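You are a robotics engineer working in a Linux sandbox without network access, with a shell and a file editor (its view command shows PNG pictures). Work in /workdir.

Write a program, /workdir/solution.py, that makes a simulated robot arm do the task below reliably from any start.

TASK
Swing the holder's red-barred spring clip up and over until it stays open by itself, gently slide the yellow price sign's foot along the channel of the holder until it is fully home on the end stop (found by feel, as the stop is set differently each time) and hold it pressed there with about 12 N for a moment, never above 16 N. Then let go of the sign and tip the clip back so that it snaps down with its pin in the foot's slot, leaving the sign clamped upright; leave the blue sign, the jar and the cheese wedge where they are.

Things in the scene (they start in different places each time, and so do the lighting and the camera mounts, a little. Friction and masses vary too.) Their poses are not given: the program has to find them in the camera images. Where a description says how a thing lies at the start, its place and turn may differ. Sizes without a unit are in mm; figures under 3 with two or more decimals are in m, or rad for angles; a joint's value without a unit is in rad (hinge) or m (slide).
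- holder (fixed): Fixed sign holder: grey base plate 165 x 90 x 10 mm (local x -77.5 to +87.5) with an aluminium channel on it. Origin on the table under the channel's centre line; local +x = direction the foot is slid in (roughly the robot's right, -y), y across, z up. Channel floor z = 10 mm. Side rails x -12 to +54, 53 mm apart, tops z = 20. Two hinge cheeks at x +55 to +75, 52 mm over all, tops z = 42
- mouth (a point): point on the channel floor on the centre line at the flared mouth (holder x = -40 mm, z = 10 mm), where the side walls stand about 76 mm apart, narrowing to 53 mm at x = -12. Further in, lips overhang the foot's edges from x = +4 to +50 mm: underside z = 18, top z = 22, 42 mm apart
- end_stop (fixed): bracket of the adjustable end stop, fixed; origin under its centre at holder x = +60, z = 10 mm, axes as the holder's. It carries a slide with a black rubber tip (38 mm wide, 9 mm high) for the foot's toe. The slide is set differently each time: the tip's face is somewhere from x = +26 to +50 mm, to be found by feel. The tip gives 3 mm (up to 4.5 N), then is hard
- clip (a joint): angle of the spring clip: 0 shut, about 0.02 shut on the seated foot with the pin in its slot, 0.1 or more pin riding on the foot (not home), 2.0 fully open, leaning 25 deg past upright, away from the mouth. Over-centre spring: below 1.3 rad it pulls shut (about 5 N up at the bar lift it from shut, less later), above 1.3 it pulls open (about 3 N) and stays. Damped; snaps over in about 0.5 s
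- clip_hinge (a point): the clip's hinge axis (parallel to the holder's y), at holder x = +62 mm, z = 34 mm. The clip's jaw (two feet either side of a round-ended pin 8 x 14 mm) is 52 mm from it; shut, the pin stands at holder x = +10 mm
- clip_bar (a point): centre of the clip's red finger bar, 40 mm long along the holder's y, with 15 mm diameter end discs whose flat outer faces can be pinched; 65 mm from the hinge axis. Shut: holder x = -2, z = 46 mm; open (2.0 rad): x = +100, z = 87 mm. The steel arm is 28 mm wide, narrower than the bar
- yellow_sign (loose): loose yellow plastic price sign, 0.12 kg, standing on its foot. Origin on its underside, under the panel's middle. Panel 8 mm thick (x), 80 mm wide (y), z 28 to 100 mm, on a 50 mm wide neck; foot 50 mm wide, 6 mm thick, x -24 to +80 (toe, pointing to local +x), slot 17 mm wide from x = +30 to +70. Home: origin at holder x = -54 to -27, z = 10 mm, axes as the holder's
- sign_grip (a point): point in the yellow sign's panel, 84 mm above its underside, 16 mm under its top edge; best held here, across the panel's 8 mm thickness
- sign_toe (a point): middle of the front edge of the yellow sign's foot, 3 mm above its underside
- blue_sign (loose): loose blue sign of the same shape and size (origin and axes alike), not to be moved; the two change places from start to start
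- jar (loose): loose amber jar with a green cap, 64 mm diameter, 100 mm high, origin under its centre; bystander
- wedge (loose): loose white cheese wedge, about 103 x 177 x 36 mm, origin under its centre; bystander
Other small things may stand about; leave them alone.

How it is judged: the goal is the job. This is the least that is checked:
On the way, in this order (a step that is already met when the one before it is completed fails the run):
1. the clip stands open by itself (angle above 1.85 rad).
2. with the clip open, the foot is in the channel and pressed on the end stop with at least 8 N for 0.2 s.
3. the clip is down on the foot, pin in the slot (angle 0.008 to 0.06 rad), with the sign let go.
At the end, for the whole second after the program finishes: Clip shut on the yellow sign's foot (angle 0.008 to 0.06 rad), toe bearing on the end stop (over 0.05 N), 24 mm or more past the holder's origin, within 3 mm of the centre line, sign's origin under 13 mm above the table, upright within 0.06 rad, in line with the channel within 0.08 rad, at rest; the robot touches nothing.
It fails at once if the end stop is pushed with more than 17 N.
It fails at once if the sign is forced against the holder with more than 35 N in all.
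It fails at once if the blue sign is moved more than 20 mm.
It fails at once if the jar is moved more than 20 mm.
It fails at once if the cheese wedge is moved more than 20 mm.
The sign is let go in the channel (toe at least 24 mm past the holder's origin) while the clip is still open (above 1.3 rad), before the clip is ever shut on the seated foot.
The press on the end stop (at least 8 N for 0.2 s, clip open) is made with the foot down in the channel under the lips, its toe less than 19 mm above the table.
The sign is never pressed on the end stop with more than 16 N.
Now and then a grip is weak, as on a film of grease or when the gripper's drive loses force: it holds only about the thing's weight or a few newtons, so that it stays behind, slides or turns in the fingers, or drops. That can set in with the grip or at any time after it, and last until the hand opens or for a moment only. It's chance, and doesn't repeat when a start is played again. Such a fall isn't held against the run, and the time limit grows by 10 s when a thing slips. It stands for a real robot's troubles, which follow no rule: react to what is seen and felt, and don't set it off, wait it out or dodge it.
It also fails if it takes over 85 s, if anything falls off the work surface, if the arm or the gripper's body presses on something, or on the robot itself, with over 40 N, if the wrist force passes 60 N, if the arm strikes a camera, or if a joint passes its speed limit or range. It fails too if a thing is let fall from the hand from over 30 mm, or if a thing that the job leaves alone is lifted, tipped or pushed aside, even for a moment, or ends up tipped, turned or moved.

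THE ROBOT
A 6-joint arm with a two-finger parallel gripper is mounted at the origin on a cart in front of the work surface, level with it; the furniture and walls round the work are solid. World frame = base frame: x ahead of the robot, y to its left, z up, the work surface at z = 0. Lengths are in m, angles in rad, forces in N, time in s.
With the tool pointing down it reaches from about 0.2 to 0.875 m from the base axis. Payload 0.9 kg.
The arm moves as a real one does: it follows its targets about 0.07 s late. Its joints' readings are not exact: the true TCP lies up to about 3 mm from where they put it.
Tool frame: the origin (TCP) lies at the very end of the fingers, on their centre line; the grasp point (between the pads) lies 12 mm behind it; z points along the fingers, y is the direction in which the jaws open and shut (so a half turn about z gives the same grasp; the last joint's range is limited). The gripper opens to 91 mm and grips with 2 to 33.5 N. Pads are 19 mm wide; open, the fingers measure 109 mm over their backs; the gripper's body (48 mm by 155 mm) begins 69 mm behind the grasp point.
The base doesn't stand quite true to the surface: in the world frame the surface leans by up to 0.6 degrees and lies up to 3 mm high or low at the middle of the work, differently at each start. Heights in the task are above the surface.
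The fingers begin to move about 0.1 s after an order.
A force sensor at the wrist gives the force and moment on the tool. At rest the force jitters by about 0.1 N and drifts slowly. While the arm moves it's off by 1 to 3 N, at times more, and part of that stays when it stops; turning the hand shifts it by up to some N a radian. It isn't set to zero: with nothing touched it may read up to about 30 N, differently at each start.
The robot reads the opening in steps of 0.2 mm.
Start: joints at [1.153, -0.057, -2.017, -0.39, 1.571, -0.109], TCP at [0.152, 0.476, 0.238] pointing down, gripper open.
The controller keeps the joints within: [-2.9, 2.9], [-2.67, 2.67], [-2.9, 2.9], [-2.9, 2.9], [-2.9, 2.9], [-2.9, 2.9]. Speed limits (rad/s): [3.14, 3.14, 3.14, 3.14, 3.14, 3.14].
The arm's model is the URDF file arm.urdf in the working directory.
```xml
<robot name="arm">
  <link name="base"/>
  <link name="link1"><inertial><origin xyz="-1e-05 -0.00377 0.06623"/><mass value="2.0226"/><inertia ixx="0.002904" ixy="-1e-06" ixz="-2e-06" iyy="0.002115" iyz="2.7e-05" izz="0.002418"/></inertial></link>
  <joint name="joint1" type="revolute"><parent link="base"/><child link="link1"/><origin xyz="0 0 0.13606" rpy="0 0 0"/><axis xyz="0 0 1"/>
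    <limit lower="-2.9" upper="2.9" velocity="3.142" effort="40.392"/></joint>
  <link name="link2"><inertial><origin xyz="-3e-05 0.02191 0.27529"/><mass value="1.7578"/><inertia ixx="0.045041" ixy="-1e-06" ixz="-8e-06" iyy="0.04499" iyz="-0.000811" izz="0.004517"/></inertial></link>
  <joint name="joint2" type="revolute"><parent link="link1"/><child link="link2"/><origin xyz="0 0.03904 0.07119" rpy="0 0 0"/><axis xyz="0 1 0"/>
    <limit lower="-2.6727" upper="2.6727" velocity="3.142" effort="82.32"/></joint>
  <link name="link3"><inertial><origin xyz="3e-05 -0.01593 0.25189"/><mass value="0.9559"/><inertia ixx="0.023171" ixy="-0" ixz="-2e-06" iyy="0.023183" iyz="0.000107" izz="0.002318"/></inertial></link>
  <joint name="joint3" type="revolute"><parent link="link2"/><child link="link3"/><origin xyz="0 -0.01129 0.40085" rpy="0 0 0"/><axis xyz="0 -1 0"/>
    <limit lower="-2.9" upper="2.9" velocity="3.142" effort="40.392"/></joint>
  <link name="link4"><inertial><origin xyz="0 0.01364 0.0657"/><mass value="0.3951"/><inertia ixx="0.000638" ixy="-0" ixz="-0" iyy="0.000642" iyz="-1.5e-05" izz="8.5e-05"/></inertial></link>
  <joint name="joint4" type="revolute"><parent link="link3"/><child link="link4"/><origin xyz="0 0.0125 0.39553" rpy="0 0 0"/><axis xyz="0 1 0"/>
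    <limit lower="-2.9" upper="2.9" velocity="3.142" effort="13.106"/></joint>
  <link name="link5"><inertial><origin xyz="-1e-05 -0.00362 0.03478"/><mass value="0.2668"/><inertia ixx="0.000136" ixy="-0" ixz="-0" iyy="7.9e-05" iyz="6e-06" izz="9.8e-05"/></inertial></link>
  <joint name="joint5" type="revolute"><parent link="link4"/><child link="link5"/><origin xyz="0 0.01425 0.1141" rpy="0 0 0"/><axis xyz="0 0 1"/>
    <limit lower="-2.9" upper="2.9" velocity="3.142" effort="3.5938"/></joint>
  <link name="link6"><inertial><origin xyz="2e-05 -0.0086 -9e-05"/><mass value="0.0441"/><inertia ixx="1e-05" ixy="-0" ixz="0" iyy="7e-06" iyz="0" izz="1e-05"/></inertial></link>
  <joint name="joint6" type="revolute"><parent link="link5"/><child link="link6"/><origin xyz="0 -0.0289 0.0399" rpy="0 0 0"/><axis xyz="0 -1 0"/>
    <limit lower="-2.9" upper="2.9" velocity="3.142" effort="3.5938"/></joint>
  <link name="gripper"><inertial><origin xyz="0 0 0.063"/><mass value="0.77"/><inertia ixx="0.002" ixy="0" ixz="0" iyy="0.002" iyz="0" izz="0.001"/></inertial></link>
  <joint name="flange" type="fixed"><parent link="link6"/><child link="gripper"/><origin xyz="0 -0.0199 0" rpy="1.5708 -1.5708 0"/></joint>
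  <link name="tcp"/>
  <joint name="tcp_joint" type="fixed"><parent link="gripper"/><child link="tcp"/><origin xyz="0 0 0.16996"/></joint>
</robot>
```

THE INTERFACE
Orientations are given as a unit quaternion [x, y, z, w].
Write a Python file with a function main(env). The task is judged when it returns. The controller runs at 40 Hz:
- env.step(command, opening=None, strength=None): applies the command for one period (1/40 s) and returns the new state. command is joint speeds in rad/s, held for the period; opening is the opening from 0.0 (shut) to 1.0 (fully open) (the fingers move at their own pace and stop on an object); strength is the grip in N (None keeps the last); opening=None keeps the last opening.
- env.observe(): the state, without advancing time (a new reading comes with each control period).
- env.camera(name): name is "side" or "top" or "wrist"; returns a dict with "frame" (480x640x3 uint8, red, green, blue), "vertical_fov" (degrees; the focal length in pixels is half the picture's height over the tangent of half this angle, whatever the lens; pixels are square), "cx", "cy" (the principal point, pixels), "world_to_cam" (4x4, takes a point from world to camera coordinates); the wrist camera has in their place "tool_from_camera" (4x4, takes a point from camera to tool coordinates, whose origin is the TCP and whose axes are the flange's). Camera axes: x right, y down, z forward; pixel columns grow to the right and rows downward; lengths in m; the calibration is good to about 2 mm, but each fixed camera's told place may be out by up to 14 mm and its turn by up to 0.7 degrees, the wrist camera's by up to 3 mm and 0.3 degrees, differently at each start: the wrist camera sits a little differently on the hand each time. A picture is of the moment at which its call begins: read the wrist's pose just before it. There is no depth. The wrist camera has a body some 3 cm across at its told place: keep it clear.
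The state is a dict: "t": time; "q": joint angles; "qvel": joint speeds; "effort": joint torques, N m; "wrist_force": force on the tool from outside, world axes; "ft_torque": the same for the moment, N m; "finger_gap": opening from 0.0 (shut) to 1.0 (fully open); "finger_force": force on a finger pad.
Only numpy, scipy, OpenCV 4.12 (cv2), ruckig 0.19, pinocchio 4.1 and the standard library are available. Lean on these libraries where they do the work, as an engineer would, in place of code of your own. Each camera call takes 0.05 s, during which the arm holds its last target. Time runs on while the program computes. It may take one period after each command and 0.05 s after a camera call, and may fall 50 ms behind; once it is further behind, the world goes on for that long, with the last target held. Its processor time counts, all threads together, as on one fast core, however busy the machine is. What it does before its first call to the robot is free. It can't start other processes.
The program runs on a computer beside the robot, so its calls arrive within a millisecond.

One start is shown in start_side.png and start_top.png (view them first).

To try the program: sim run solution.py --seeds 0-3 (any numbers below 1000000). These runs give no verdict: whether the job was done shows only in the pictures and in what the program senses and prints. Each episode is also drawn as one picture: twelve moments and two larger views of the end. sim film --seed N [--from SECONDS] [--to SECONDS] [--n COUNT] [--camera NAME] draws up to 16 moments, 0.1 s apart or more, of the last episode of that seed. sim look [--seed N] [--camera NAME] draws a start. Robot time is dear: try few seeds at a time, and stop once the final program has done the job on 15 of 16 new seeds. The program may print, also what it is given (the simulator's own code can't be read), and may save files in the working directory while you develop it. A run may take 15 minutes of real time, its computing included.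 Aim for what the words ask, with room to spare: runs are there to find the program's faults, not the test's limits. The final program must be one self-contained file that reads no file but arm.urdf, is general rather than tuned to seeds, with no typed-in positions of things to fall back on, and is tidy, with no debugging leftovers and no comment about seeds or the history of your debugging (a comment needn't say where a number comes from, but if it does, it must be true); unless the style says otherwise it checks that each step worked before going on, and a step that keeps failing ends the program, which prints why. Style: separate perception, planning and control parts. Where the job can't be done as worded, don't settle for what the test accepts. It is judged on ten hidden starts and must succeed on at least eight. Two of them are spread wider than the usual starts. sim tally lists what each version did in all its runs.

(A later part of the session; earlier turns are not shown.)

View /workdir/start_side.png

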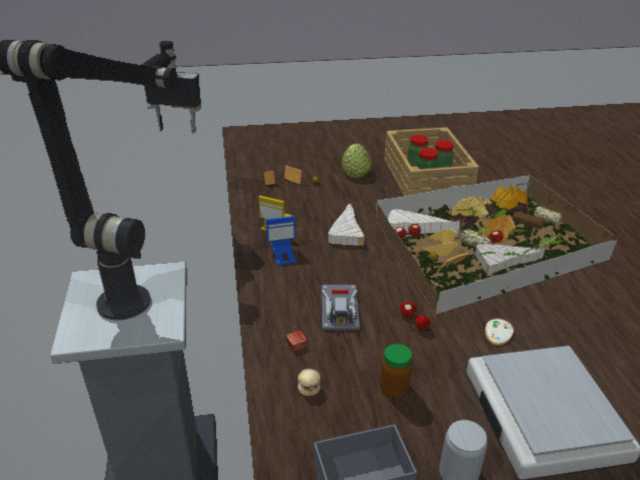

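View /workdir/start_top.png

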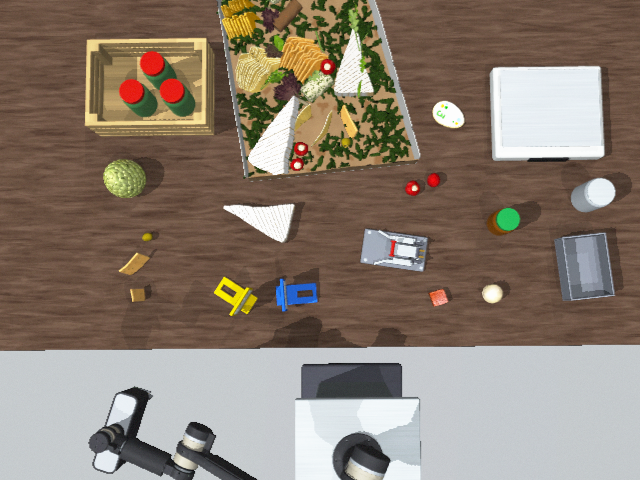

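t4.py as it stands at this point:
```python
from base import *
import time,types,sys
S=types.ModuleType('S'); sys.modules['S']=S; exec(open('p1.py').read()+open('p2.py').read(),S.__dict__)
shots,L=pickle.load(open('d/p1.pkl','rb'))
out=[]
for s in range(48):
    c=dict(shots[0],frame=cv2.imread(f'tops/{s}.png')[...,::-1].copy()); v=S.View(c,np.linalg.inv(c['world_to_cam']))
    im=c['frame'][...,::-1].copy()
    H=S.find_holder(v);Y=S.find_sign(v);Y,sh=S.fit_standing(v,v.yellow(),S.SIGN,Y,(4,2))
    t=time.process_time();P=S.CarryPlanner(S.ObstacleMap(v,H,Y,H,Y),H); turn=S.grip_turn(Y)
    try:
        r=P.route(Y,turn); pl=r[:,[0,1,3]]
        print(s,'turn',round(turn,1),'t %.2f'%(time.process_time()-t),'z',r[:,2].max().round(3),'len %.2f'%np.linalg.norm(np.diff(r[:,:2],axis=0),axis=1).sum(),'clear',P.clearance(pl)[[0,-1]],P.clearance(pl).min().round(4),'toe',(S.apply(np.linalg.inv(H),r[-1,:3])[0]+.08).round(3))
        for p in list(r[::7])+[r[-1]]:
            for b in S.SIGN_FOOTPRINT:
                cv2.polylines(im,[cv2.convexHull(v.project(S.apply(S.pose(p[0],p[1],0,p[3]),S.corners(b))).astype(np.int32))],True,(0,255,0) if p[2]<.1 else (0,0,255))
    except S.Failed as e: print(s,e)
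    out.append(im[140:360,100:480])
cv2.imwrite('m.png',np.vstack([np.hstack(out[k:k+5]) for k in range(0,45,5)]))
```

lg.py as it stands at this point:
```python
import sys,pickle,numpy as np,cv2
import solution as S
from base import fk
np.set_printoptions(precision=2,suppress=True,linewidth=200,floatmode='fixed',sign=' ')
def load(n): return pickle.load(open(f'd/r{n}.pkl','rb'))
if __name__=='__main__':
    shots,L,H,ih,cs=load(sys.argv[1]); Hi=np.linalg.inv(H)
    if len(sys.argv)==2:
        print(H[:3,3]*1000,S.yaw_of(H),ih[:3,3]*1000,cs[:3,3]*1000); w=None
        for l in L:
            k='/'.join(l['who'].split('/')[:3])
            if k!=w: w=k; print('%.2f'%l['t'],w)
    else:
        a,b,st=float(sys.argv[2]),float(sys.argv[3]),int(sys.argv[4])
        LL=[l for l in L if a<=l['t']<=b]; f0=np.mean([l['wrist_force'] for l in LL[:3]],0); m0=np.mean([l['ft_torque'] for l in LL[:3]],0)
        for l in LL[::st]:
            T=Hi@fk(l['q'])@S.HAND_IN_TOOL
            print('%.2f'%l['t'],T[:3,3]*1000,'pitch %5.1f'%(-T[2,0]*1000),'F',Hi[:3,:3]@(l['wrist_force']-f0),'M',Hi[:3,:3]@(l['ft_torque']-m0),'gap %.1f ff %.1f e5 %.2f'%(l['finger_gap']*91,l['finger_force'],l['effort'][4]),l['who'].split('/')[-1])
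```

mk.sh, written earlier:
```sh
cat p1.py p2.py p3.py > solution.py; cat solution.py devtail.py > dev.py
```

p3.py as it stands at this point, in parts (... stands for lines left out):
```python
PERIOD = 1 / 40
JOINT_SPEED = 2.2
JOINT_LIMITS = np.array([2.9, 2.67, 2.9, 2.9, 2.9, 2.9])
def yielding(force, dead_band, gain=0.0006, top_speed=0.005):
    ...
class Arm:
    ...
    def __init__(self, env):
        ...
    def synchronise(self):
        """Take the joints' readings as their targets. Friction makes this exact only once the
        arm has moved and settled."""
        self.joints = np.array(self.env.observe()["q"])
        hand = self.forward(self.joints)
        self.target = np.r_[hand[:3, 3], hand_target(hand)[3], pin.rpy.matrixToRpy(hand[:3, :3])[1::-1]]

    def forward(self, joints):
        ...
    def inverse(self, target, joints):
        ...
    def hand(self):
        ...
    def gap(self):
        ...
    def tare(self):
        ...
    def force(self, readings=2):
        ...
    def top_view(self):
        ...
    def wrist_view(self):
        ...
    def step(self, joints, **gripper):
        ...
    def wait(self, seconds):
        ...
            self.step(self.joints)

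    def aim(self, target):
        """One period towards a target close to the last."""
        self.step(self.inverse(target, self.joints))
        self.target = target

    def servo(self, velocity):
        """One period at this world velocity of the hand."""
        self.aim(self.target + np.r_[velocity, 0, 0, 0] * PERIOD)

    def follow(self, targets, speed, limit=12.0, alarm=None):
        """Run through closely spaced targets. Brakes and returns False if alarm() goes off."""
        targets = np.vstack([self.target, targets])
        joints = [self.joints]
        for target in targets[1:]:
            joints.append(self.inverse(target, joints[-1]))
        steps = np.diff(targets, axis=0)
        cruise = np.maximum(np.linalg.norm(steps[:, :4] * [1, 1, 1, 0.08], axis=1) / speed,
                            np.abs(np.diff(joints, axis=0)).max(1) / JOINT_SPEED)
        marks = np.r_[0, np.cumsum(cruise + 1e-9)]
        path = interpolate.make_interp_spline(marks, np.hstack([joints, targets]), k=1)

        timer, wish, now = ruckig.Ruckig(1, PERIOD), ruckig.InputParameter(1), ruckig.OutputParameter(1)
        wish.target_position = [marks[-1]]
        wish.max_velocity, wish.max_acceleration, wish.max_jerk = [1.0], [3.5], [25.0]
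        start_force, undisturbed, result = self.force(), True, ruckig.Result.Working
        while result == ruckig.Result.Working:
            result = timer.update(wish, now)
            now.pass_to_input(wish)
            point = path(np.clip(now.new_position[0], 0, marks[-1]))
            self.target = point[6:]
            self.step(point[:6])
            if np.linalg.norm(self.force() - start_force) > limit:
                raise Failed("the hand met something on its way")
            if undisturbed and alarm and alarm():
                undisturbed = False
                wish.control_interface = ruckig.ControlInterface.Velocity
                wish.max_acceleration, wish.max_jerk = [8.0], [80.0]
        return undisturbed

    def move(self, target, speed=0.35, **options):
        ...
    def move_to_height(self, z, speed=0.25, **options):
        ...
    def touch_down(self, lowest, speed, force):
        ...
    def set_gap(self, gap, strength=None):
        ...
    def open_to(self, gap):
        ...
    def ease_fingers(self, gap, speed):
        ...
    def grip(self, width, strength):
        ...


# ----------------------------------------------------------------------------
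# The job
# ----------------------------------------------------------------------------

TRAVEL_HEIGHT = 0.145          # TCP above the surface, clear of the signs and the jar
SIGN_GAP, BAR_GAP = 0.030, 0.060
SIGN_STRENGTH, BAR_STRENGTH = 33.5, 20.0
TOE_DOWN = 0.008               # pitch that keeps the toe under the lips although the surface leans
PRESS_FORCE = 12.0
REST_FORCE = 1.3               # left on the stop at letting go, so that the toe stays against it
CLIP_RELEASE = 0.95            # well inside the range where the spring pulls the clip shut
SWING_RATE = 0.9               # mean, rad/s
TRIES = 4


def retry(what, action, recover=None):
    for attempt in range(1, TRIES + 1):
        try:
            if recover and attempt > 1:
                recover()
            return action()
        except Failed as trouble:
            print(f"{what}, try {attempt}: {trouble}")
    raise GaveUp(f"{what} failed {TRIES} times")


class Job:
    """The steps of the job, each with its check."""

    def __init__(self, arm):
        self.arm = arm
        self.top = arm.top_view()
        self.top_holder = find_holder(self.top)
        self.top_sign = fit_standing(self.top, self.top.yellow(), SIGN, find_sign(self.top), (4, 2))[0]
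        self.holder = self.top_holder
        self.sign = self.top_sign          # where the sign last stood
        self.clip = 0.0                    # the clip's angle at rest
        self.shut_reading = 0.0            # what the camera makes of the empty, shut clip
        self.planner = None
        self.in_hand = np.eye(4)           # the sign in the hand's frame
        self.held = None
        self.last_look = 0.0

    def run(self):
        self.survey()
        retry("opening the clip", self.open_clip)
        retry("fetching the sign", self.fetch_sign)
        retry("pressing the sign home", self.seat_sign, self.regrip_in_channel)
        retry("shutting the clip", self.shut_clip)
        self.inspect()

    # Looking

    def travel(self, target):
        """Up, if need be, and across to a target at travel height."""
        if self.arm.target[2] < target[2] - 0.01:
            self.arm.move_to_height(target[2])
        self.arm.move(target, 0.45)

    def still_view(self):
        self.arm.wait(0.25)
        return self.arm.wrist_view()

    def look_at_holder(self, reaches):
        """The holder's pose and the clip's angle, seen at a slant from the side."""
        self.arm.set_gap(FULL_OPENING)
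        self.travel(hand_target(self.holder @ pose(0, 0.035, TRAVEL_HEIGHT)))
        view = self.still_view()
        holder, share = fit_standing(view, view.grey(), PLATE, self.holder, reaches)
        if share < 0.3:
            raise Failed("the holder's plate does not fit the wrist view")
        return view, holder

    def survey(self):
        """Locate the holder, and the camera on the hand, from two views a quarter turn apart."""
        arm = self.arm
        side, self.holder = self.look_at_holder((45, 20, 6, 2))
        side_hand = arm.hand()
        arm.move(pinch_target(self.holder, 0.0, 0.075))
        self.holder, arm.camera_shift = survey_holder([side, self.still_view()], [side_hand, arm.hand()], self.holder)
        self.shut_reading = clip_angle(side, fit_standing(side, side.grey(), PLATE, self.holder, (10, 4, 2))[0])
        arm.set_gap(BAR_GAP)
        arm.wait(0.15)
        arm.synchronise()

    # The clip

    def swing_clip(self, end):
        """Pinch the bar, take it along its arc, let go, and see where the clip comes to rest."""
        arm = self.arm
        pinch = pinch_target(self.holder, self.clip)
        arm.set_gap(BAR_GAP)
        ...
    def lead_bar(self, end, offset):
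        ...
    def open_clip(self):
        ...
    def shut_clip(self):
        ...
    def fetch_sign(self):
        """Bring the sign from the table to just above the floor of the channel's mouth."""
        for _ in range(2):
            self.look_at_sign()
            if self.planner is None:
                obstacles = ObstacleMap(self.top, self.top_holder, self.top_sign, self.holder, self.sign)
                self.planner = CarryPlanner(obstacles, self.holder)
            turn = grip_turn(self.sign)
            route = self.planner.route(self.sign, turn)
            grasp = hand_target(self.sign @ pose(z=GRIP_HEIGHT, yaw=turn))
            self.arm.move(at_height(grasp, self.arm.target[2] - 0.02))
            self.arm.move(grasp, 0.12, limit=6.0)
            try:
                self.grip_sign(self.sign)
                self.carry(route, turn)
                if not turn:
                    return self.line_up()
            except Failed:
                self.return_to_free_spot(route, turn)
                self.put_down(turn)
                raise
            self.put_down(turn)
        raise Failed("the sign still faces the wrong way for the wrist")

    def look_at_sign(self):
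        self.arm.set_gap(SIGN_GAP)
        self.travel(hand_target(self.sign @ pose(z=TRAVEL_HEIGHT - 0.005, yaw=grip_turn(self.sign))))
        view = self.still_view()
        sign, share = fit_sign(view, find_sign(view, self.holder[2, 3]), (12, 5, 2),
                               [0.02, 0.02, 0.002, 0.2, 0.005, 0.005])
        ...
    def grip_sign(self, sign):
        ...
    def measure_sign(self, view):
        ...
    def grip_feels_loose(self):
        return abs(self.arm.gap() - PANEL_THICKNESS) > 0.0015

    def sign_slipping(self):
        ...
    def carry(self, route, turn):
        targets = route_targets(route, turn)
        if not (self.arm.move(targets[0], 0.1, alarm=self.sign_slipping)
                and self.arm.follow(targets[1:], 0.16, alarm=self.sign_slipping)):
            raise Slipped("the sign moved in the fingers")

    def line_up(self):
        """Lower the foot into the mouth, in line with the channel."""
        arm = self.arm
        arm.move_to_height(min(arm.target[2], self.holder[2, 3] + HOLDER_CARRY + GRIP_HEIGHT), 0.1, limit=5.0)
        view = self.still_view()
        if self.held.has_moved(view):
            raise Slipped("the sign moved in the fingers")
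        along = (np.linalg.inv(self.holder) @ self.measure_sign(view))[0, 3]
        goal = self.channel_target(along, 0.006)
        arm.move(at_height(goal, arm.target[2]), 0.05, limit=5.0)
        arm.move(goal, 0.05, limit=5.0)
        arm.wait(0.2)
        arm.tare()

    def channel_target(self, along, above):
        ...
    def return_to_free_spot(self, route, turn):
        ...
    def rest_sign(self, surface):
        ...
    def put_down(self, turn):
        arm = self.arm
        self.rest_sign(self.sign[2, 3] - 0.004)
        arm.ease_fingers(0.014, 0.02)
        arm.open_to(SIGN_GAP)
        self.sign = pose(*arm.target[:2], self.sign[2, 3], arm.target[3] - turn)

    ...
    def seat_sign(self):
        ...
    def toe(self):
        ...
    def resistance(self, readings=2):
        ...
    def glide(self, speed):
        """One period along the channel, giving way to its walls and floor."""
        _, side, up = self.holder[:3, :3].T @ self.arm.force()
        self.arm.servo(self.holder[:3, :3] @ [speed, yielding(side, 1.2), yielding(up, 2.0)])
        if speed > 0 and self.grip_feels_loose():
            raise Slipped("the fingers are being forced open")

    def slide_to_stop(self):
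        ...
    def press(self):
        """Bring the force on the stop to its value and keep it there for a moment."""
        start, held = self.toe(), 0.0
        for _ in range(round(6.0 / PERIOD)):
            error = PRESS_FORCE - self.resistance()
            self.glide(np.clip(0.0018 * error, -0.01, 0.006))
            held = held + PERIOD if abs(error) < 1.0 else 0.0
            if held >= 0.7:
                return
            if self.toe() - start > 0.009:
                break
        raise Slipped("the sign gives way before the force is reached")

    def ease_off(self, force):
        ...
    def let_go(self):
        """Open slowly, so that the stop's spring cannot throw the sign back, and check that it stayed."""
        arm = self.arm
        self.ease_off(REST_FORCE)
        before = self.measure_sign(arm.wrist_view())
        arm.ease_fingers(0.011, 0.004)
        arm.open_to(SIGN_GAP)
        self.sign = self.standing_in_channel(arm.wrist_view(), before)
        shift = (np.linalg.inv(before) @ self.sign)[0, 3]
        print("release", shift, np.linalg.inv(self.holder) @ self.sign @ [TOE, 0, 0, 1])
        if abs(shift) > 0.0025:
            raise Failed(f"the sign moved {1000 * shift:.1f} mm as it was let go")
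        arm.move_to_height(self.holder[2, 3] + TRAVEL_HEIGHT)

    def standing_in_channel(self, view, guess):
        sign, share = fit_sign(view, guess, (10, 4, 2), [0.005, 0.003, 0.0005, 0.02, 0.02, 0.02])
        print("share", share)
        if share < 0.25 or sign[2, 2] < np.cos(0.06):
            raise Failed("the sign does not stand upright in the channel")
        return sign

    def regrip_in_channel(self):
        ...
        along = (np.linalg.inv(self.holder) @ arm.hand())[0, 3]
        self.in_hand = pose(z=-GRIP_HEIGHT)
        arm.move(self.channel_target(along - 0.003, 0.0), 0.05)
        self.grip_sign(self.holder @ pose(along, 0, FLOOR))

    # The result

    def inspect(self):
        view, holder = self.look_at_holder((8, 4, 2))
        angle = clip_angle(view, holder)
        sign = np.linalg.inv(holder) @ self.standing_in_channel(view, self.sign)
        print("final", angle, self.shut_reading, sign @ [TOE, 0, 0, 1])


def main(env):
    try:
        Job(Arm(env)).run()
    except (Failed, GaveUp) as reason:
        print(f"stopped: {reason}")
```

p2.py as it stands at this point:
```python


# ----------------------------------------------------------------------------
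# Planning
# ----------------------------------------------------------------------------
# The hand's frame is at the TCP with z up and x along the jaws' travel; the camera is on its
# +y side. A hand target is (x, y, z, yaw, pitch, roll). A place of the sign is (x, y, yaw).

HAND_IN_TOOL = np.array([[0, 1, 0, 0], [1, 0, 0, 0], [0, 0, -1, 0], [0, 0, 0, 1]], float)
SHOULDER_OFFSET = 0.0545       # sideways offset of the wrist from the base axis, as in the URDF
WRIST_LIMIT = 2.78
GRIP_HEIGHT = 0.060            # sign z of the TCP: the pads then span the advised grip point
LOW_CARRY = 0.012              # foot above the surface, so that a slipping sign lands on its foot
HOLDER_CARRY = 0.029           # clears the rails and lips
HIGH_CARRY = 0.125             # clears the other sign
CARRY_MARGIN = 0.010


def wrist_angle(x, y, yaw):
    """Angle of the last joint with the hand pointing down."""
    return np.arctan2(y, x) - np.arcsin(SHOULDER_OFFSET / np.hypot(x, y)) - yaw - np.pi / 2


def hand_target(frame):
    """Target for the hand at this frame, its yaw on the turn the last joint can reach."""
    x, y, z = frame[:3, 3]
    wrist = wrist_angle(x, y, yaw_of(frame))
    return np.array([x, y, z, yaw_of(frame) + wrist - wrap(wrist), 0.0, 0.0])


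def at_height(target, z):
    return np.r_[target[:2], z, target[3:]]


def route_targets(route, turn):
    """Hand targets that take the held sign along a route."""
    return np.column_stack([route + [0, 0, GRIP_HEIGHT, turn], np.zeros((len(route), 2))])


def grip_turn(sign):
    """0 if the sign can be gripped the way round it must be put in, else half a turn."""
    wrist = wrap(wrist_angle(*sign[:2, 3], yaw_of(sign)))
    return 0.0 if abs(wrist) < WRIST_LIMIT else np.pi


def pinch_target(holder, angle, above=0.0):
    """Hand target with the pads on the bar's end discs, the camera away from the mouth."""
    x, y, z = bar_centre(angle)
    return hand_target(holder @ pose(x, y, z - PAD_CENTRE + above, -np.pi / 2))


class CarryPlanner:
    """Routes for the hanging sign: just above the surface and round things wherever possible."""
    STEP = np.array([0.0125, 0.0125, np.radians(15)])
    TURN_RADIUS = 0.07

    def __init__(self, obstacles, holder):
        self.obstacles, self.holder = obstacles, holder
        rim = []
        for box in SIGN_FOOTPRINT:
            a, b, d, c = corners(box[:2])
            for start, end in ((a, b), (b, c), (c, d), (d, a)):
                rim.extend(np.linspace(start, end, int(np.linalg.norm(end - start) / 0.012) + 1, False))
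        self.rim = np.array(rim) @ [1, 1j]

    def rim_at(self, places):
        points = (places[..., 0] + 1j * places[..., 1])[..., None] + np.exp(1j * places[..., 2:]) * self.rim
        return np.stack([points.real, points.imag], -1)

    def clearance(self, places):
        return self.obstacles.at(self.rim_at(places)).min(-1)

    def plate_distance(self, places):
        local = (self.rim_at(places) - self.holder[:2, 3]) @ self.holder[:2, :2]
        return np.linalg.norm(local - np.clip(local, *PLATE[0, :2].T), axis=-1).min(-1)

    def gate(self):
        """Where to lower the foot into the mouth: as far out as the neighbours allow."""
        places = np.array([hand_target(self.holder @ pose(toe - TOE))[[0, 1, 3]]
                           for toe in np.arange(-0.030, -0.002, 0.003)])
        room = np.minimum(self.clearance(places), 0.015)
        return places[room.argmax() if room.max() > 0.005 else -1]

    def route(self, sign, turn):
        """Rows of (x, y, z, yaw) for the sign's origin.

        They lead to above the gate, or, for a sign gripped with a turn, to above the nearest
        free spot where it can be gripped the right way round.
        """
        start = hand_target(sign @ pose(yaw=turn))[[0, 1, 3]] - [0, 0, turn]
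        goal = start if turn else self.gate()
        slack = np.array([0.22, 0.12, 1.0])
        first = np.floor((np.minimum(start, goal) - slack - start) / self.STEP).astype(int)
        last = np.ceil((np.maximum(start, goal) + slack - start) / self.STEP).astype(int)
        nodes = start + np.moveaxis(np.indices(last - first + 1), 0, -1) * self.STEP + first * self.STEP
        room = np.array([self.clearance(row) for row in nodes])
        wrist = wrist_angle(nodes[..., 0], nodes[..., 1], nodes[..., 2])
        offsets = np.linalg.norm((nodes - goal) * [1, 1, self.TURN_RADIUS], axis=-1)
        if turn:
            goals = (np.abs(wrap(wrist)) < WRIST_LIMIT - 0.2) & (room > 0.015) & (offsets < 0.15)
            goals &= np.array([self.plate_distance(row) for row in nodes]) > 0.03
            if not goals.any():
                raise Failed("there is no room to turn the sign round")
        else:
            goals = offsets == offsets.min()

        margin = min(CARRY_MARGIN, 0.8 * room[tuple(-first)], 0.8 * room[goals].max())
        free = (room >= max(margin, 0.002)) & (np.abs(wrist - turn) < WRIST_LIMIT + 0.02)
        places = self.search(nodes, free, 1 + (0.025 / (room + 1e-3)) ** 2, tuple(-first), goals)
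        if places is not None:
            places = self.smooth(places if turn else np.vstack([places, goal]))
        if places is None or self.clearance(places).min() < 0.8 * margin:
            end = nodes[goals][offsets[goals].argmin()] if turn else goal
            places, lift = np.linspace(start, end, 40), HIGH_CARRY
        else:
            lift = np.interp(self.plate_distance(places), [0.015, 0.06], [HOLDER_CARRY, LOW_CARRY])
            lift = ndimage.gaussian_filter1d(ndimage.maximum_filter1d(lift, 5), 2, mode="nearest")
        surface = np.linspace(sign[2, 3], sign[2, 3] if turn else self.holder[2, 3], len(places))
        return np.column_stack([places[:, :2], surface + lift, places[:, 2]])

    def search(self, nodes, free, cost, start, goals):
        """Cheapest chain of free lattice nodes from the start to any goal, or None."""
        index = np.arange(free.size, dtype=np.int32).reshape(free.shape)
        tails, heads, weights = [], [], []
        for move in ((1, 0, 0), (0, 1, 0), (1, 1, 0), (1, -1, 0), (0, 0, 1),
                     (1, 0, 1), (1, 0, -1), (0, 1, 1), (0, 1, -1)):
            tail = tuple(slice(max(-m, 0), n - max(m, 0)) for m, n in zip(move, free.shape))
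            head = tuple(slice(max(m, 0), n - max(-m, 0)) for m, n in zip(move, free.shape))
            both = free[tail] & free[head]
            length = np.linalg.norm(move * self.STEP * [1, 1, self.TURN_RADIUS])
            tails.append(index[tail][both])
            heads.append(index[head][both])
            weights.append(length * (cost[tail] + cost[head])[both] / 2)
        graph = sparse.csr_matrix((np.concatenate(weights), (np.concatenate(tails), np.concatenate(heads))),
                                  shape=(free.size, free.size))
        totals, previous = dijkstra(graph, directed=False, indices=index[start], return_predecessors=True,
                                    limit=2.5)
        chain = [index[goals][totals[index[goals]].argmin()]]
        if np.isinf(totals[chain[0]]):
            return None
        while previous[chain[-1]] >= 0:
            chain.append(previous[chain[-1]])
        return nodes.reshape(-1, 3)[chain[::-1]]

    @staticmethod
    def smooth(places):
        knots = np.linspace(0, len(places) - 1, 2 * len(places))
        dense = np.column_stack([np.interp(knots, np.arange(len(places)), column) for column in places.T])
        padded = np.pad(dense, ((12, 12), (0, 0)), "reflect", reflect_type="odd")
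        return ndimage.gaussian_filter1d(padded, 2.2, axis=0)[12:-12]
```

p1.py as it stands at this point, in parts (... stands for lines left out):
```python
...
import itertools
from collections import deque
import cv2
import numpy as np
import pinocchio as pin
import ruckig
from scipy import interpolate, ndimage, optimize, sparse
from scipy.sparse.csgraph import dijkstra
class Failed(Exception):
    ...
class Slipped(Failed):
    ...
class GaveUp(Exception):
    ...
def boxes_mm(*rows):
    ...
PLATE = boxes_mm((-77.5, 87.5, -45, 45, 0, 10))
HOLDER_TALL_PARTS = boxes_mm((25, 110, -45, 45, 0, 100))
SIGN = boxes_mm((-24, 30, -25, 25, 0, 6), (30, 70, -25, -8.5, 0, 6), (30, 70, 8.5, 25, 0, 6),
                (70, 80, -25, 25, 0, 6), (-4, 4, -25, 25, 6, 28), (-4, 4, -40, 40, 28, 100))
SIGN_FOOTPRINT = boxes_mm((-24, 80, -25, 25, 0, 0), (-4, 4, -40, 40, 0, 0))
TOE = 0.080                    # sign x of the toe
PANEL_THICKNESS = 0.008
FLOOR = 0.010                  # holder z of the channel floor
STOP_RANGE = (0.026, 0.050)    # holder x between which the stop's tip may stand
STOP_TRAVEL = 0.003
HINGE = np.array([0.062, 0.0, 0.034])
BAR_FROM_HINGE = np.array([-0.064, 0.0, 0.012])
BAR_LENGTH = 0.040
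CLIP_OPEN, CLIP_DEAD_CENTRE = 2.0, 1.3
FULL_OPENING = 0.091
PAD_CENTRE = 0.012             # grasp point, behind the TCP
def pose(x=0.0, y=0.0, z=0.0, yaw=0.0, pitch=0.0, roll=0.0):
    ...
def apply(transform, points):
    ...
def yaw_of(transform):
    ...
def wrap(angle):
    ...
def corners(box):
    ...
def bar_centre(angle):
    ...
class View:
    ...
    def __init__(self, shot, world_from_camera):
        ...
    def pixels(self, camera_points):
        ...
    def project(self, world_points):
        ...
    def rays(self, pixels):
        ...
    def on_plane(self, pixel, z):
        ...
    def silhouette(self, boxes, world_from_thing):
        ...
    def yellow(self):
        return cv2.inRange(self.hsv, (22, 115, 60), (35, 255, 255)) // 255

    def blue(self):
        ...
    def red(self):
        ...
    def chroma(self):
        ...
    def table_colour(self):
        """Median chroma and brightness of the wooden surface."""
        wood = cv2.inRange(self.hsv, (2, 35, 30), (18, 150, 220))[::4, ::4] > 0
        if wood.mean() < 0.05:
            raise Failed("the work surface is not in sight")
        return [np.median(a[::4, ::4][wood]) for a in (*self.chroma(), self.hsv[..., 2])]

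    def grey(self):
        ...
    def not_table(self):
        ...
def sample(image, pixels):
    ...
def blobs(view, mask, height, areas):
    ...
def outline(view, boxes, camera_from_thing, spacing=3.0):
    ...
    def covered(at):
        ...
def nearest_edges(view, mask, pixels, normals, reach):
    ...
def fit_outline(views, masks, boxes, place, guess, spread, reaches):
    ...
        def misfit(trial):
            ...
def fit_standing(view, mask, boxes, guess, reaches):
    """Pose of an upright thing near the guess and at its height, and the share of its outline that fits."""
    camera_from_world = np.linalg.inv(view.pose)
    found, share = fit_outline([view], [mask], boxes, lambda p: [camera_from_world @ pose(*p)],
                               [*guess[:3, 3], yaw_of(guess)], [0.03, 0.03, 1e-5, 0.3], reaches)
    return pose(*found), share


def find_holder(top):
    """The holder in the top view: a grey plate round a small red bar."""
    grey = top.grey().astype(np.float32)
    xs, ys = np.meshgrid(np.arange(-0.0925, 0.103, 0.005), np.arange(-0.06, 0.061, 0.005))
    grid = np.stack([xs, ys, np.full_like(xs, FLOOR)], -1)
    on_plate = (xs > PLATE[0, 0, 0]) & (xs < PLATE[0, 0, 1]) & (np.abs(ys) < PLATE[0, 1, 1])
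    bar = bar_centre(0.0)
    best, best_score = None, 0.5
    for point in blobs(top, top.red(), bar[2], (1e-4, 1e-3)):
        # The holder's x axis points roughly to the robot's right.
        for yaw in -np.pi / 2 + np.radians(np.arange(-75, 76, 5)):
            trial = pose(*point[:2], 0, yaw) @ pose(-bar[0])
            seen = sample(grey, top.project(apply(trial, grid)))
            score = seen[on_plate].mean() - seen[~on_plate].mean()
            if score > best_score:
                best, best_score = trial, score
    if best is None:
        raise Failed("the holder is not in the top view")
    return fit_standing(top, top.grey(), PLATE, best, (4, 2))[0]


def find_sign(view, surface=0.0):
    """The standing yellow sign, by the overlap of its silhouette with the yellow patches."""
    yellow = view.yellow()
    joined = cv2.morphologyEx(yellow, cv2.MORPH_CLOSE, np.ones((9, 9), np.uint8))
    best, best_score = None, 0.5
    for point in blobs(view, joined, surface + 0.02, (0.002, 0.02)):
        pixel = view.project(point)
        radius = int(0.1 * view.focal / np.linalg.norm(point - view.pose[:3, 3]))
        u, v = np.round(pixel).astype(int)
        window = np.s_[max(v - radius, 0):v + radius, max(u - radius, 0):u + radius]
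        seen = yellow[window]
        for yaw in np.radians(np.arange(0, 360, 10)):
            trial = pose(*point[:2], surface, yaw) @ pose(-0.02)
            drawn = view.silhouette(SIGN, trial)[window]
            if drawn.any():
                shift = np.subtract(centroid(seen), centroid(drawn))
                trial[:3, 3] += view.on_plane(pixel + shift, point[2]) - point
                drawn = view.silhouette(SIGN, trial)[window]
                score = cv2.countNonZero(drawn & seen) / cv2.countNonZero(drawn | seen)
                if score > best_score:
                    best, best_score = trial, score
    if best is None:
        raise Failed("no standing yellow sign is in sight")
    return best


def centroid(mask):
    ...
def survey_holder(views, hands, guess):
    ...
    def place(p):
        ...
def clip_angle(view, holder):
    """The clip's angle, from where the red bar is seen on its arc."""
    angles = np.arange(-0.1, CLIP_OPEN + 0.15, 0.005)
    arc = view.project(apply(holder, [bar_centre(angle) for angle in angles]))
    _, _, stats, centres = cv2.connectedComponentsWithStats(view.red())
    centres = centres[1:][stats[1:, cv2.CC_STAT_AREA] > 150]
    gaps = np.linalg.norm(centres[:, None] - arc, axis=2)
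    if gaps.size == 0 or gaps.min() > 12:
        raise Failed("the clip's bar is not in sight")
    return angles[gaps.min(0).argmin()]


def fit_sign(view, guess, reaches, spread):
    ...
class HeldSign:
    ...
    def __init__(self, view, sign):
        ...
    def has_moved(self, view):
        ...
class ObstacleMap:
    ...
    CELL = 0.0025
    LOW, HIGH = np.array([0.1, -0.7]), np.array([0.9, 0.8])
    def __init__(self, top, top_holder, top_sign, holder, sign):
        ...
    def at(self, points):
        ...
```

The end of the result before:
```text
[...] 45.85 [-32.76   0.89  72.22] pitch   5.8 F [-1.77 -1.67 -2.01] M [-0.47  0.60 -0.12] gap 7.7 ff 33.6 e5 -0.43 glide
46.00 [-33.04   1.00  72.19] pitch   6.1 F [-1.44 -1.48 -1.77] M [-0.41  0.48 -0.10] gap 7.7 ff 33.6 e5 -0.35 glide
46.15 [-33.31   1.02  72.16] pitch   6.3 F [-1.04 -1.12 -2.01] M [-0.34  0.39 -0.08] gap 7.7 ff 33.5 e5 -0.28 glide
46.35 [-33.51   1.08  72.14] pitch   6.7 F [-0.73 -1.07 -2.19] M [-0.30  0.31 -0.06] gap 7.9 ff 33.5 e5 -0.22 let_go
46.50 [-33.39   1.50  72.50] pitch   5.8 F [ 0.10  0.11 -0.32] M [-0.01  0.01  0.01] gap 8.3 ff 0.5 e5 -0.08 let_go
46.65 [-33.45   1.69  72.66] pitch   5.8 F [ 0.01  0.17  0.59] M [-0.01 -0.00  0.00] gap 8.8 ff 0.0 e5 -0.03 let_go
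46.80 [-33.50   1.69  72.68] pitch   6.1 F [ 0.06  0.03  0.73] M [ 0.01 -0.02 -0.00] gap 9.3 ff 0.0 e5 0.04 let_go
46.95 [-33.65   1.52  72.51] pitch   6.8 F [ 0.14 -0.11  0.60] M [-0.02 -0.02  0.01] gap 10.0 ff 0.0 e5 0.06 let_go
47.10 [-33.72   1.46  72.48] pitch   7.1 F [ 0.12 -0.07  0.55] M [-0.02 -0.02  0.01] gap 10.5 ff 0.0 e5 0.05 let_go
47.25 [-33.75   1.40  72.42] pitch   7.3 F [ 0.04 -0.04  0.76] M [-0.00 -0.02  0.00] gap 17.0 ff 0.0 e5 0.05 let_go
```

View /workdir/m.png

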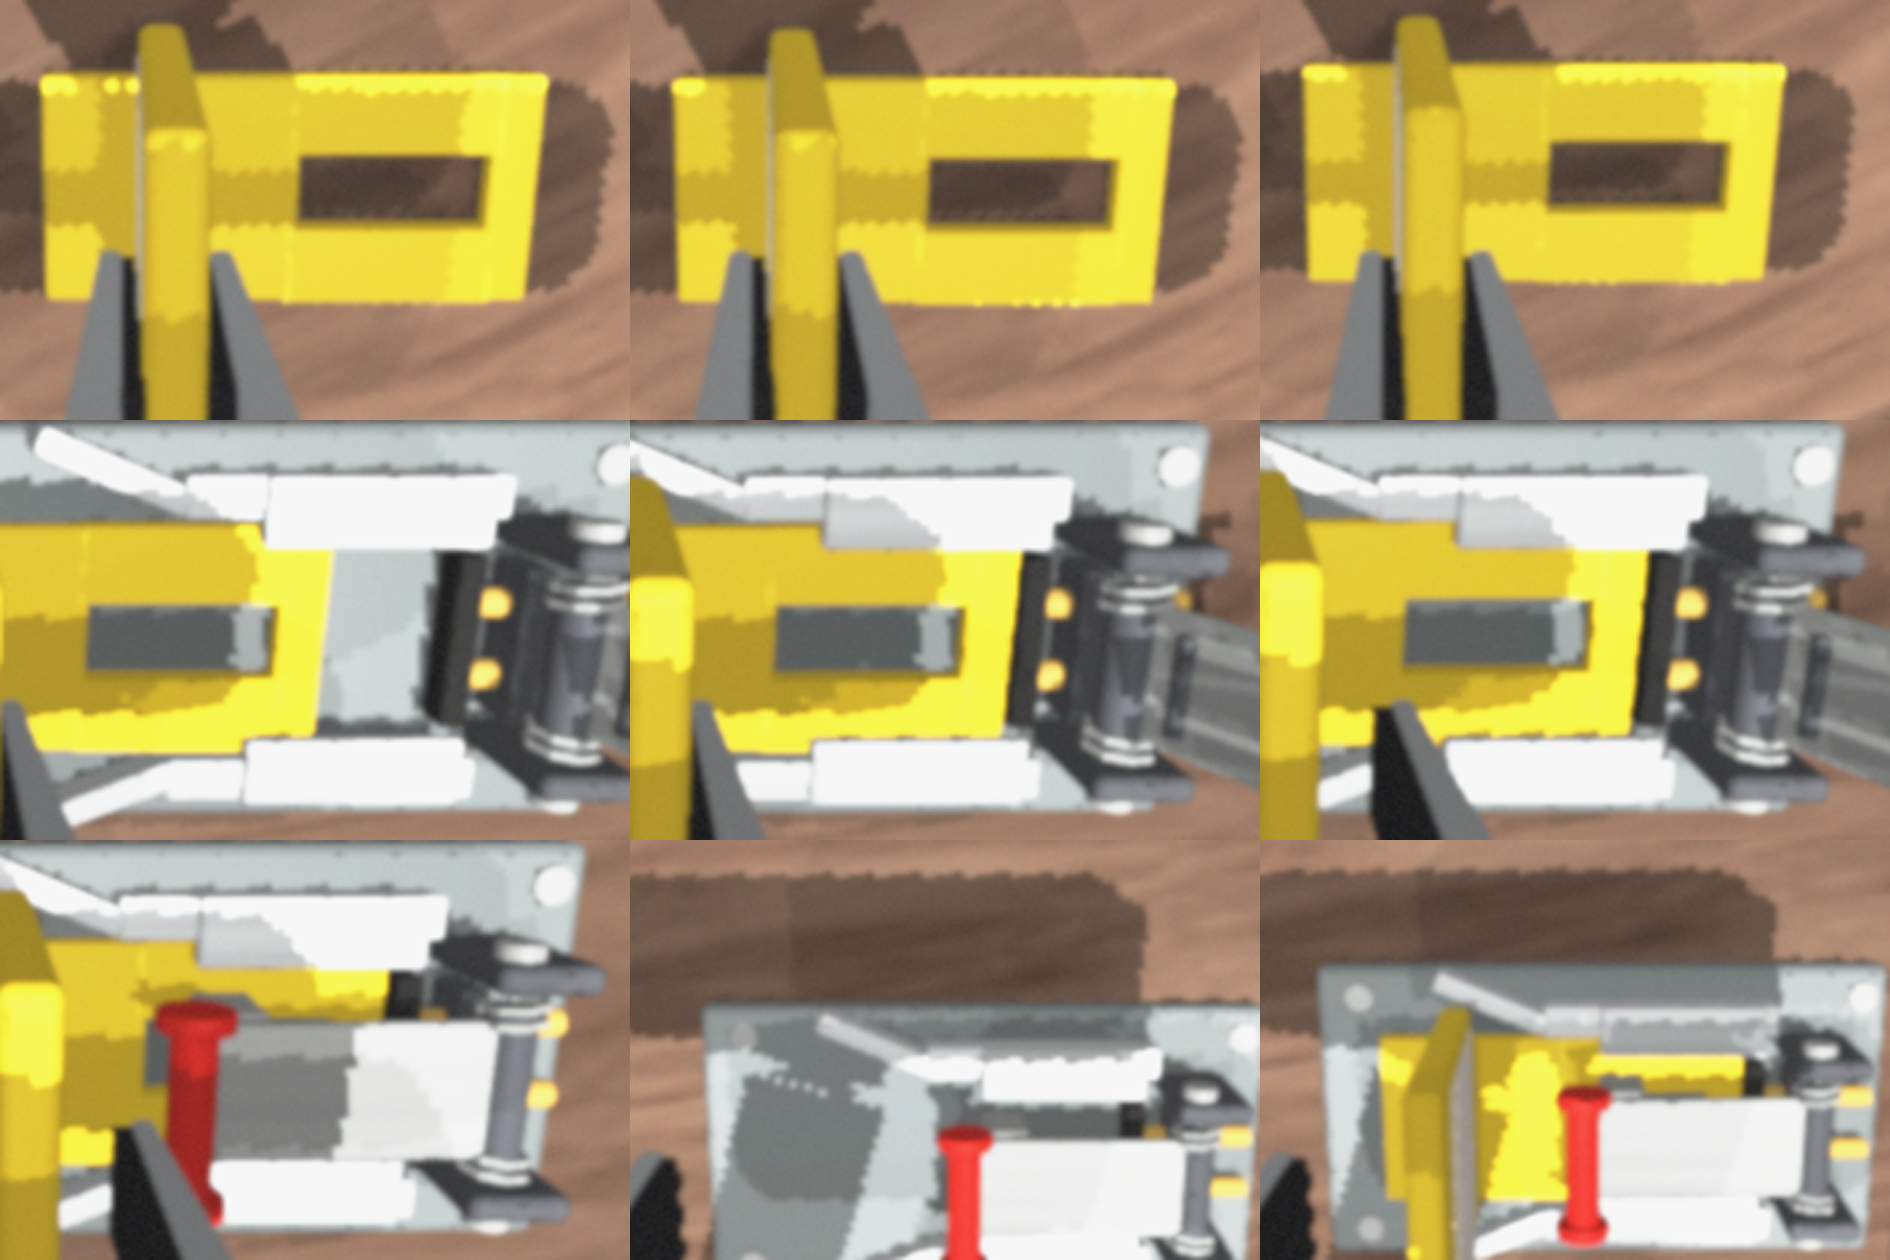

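```bash
cd /workdir; python3 - <<'E'
def sub(s,a,b):
    assert s.count(a)==1,(a,s.count(a)); return s.replace(a,b)
s=open('p3.py').read()
s=sub(s,'''        hand = self.forward(self.joints)
        self.target = np.r_[hand[:3, 3], hand_target(hand)[3], pin.rpy.matrixToRpy(hand[:3, :3])[1::-1]]
''','''        self.target = self.target_at(self.joints)

    def target_at(self, joints):
        hand = self.forward(joints)
        roll, pitch, _ = pin.rpy.matrixToRpy(hand[:3, :3])
        return hand_target(hand) + [0, 0, 0, 0, pitch, roll]
''')
s=sub(s,'''    def servo(self, velocity):
        """One period at this world velocity of the hand."""
        self.aim(self.target + np.r_[velocity, 0, 0, 0] * PERIOD)
''','''    def servo(self, velocity, pitch_rate=0.0):
        """One period at this world velocity of the hand."""
        self.aim(self.target + np.r_[velocity, 0, pitch_rate, 0] * PERIOD)

    def recoil(self):
        """Draw the target back to where the arm is, so that it stops pushing."""
        there = np.array(self.state["q"])
        count = 2 + int(np.abs(there - self.joints).max() / JOINT_SPEED / PERIOD)
        for joints in np.linspace(self.joints, there, count)[1:]:
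            self.step(joints)
        self.target = self.target_at(there)
''')
s=sub(s,'''                raise Failed("the hand met''','''                self.recoil()
                raise Failed("the hand met''')
s=sub(s,'''        self.arm.servo(self.holder[:3, :3] @ [speed, yielding(side, 1.2), yielding(up, 2.0)])
''','''        pitch = self.arm.target_at(self.arm.state["q"])[4]
        self.arm.servo(self.holder[:3, :3] @ [speed, yielding(side, 1.2), yielding(up, 2.0)],
                       pitch_rate=5.0 * (TOE_DOWN - pitch))
''')
s=sub(s,'''"""One period along the channel, giving way to its walls and floor."""''','''"""One period along the channel, giving way to its walls and floor. The wrist bends
        under the pushing force, so the hand's pitch is held by feedback."""''')
s=sub(s,'''        return abs(self.arm.gap() - PANEL_THICKNESS) > 0.0015
''','''        return (abs(self.arm.gap() - PANEL_THICKNESS) > 0.0015
                or self.arm.state["finger_force"] < 0.3 * SIGN_STRENGTH)
''')
s=sub(s,'"the fingers are being forced open"','"the grip is giving way"')
s=s.replace('"the sign moved in the fingers")\n\n    def line_up','"the grip on the sign does not hold")\n\n    def line_up')
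s=sub(s,"0.030, 0.060\n","0.030, 0.054\n"); s=sub(s,"33.5, 20.0","33.5, 18.0"); s=sub(s,"SWING_RATE = 0.9 ","SWING_RATE = 0.7 "); s=sub(s,"> 25.0:","> 30.0:")
s=sub(s,'''        self.rest_sign(self.sign[2, 3] - 0.004)
''','''        if arm.gap() > PANEL_THICKNESS / 2:
            self.rest_sign(self.sign[2, 3] - 0.004)
''')
a=s.index("    def look_at_holder("); b=s.index("    # The clip\n")
s=s[:a]+'''    def side_view(self):
        """The holder seen at a slant, which shows the height of the clip's bar."""
        self.arm.set_gap(FULL_OPENING)
        self.travel(hand_target(self.holder @ pose(0, 0.035, TRAVEL_HEIGHT)))
        return self.still_view()

    def survey(self):
        """Locate the holder, and the camera on the hand, from two views a quarter turn apart."""
        arm = self.arm
        side, side_hand = self.side_view(), arm.hand()
        rough = find_holder(side)
        arm.move(pinch_target(rough, 0.0, 0.075))
        self.holder, arm.camera_shift = survey_holder([side, self.still_view()], [side_hand, arm.hand()], rough)
        self.shut_reading = clip_angle(side, refit_holder(side, self.holder))
        arm.set_gap(BAR_GAP)
        arm.wait(0.15)
        arm.synchronise()

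'''+s[b:]
a=s.index("    def inspect(")
s=s[:a]+'''    def inspect(self):
        view = self.side_view()
        holder = refit_holder(view, self.holder)
        angle = clip_angle(view, holder) - self.shut_reading
        sign = self.standing_in_channel(view, self.sign)
        toe = apply(np.linalg.inv(holder) @ sign, [TOE, 0, 0])[0]
        if angle > CLIP_RIDING:
            raise GaveUp(f"the clip's pin rides on the foot ({angle:.2f} rad)")
        if (np.linalg.inv(self.sign) @ sign)[0, 3] < -0.004:
            raise GaveUp("the sign has left the end stop")
        print(f"done: pressed with {self.pressed:.1f} N, toe at {1000 * toe:.0f} mm, clip at {angle:.2f} rad")


def main(env):
    try:
        Job(Arm(env)).run()
    except (Failed, GaveUp) as reason:
        print(f"stopped: {reason}")
'''
s=sub(s,"            if held >= 0.7:\n","            if held >= 0.7:\n                self.pressed = self.resistance(8)\n")
s=sub(s,"        self.last_look = 0.0\n","        self.last_look = 0.0\n        self.pressed = 0.0\n")
s=sub(s,'        print("share", share)\n','')
s=sub(s,'        print("release", shift, np.linalg.inv(self.holder) @ self.sign @ [TOE, 0, 0, 1])\n','')
s=sub(s,"SWING_RATE =","CLIP_RIDING = 0.085            # a reading above this means that the pin missed the slot\nSWING_RATE =")
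open('p3.py','w').write(s)
s=open('p2.py').read()
s=sub(s,"CARRY_MARGIN = 0.010","CARRY_MARGIN = 0.012")
open('p2.py','w').write(s)
s=open('p1.py').read()
s=sub(s,"(22, 115, 60)","(22, 95, 60)")
a=s.index("def find_holder("); b=s.index("def find_sign(")
t=s[a:b].replace("def find_holder(top)","def find_holder(view)").replace("top.","view.").replace("(top,","(view,").replace("The holder in the top view: a grey plate round a small red bar.","The holder with its clip shut: a grey plate round a small red bar.").replace("not in the top view","not in sight")
t=t.replace("return fit_standing(view, view.grey(), PLATE, best, (4, 2))[0]","return refit_holder(view, best)")
t+='''def refit_holder(view, guess):
    holder, share = fit_standing(view, view.grey(), PLATE, guess, (8, 4, 2))
    if share < 0.3:
        raise Failed("the holder's plate does not fit the picture")
    return holder


'''
s=s[:a]+t+s[b:]
open('p1.py','w').write(s)
E
sh mk.sh; python3 t4.py | awk '{print $1,$5,$7,$(NF-2)}' | paste - - - - - -
cat > t7.py <<'E'
from lg import *
np.set_printoptions(precision=4)
o=[]
for n in sys.argv[1:]:
    shots,L,H,ih,cs=load(n)
    def view(c): return S.View(c,fk(c['q'])@S.HAND_IN_TOOL@cs@S.HAND_IN_TOOL@c['tool_from_camera'])
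    print(S.find_holder(view(shots[1]))[:3,3],H[:3,3])
    top=S.View(shots[0],np.linalg.inv(shots[0]['world_to_cam'])); tH=S.find_holder(top); tY=S.fit_standing(top,top.yellow(),S.SIGN,S.find_sign(top),(4,2))[0]
    k=[i for i,s in enumerate(shots) if 'look_at_sign' in s['who']][0]; v=view(shots[k]); Y,_=S.fit_sign(v,S.find_sign(v,H[2,3]),(12,5,2),[.02,.02,.002,.2,.005,.005])
    M=S.ObstacleMap(top,tH,tY,H,Y); b=(M.distance==0).astype(np.uint8); e=np.argwhere(b-cv2.erode(b,np.ones((3,3),np.uint8)))*M.CELL+M.LOW
    g=[i for i,s in enumerate(shots) if 'line_up' in s['who']][0]
    for j in (k,(k+g)//2+1,g):
        v=view(shots[j]); im=v.rgb[...,::-1].copy(); near=e[np.linalg.norm(e-v.pose[:2,3],axis=1)<.3]
        for p in v.project(np.c_[near,np.full(len(near),H[2,3])]): cv2.circle(im,tuple(int(x) for x in np.round(p)),1,(0,255,0),-1)
        o.append(im[:400])
cv2.imwrite('m.png',np.vstack([np.hstack(o[k:k+3]) for k in range(0,len(o),3)]))
E
sed -i "s/if 'line_up' in s\['who'\]/if 'line_up' in s['who'] or 'lower_into' in s['who']/" t7.py; python3 t7.py 1 2 3
```

View /workdir/m.png

```text
0 0.28 0.029 0.0425	1 0.21 0.029 0.0215	2 0.19 0.029 0.027	3 0.14 0.029 0.0125	4 0.08 0.029 0.0125	5 0.30 0.029 0.01
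6 0.08 0.029 0.05	7 0.14 0.012 0.045	8 0.16 0.029 0.0455	9 0.14 0.029 0.0485	10 0.11 0.029 0.034	11 0.09 0.012 0.0345
12 0.27 0.029 0.005	13 0.13 0.029 0.05	14 0.15 0.029 0.016	15 0.11 0.029 0.0425	16 0.12 0.029 0.016	17 0.24 0.029 0.0035
18 0.10 0.029 0.0125	19 0.09 0.029 0.0385	20 0.11 0.029 0.038	21 0.13 0.029 0.03	22 0.14 0.012 0.0505	23 0.08 0.029 0.04
24 0.09 0.029 0.0489	25 0.16 0.029 0.0475	26 0.14 0.012 0.035	27 0.13 0.029 0.035	28 0.12 0.029 0.0245	29 0.12 0.029 0.0375
30 0.26 0.029 0.037	31 0.10 0.029 0.0155	32 0.10 0.012 0.07	33 0.24 0.029 0.028	34 0.27 0.125 0.0	35 0.10 0.029 0.0185
36 0.10 0.029 0.031	37 0.27 0.125 0.0	38 0.09 0.012 0.075	39 0.15 0.029 0.008	40 0.10 0.029 0.0405	41 0.09 0.029 0.016
42 0.27 0.029 0.0055	43 0.12 0.029 0.016	44 0.11 0.029 0.0489	45 0.11 0.029 0.032	46 0.26 0.125 0.0	47 0.15 0.029 0.05
[ 0.5862 -0.1265  0.0000] [ 0.5866 -0.1290 -0.0017]
[ 0.5018 -0.1888  0.0000] [ 0.5024 -0.1888  0.0013]
[ 0.4584 -0.0092  0.0000] [ 0.4589 -0.0092  0.0013]
```

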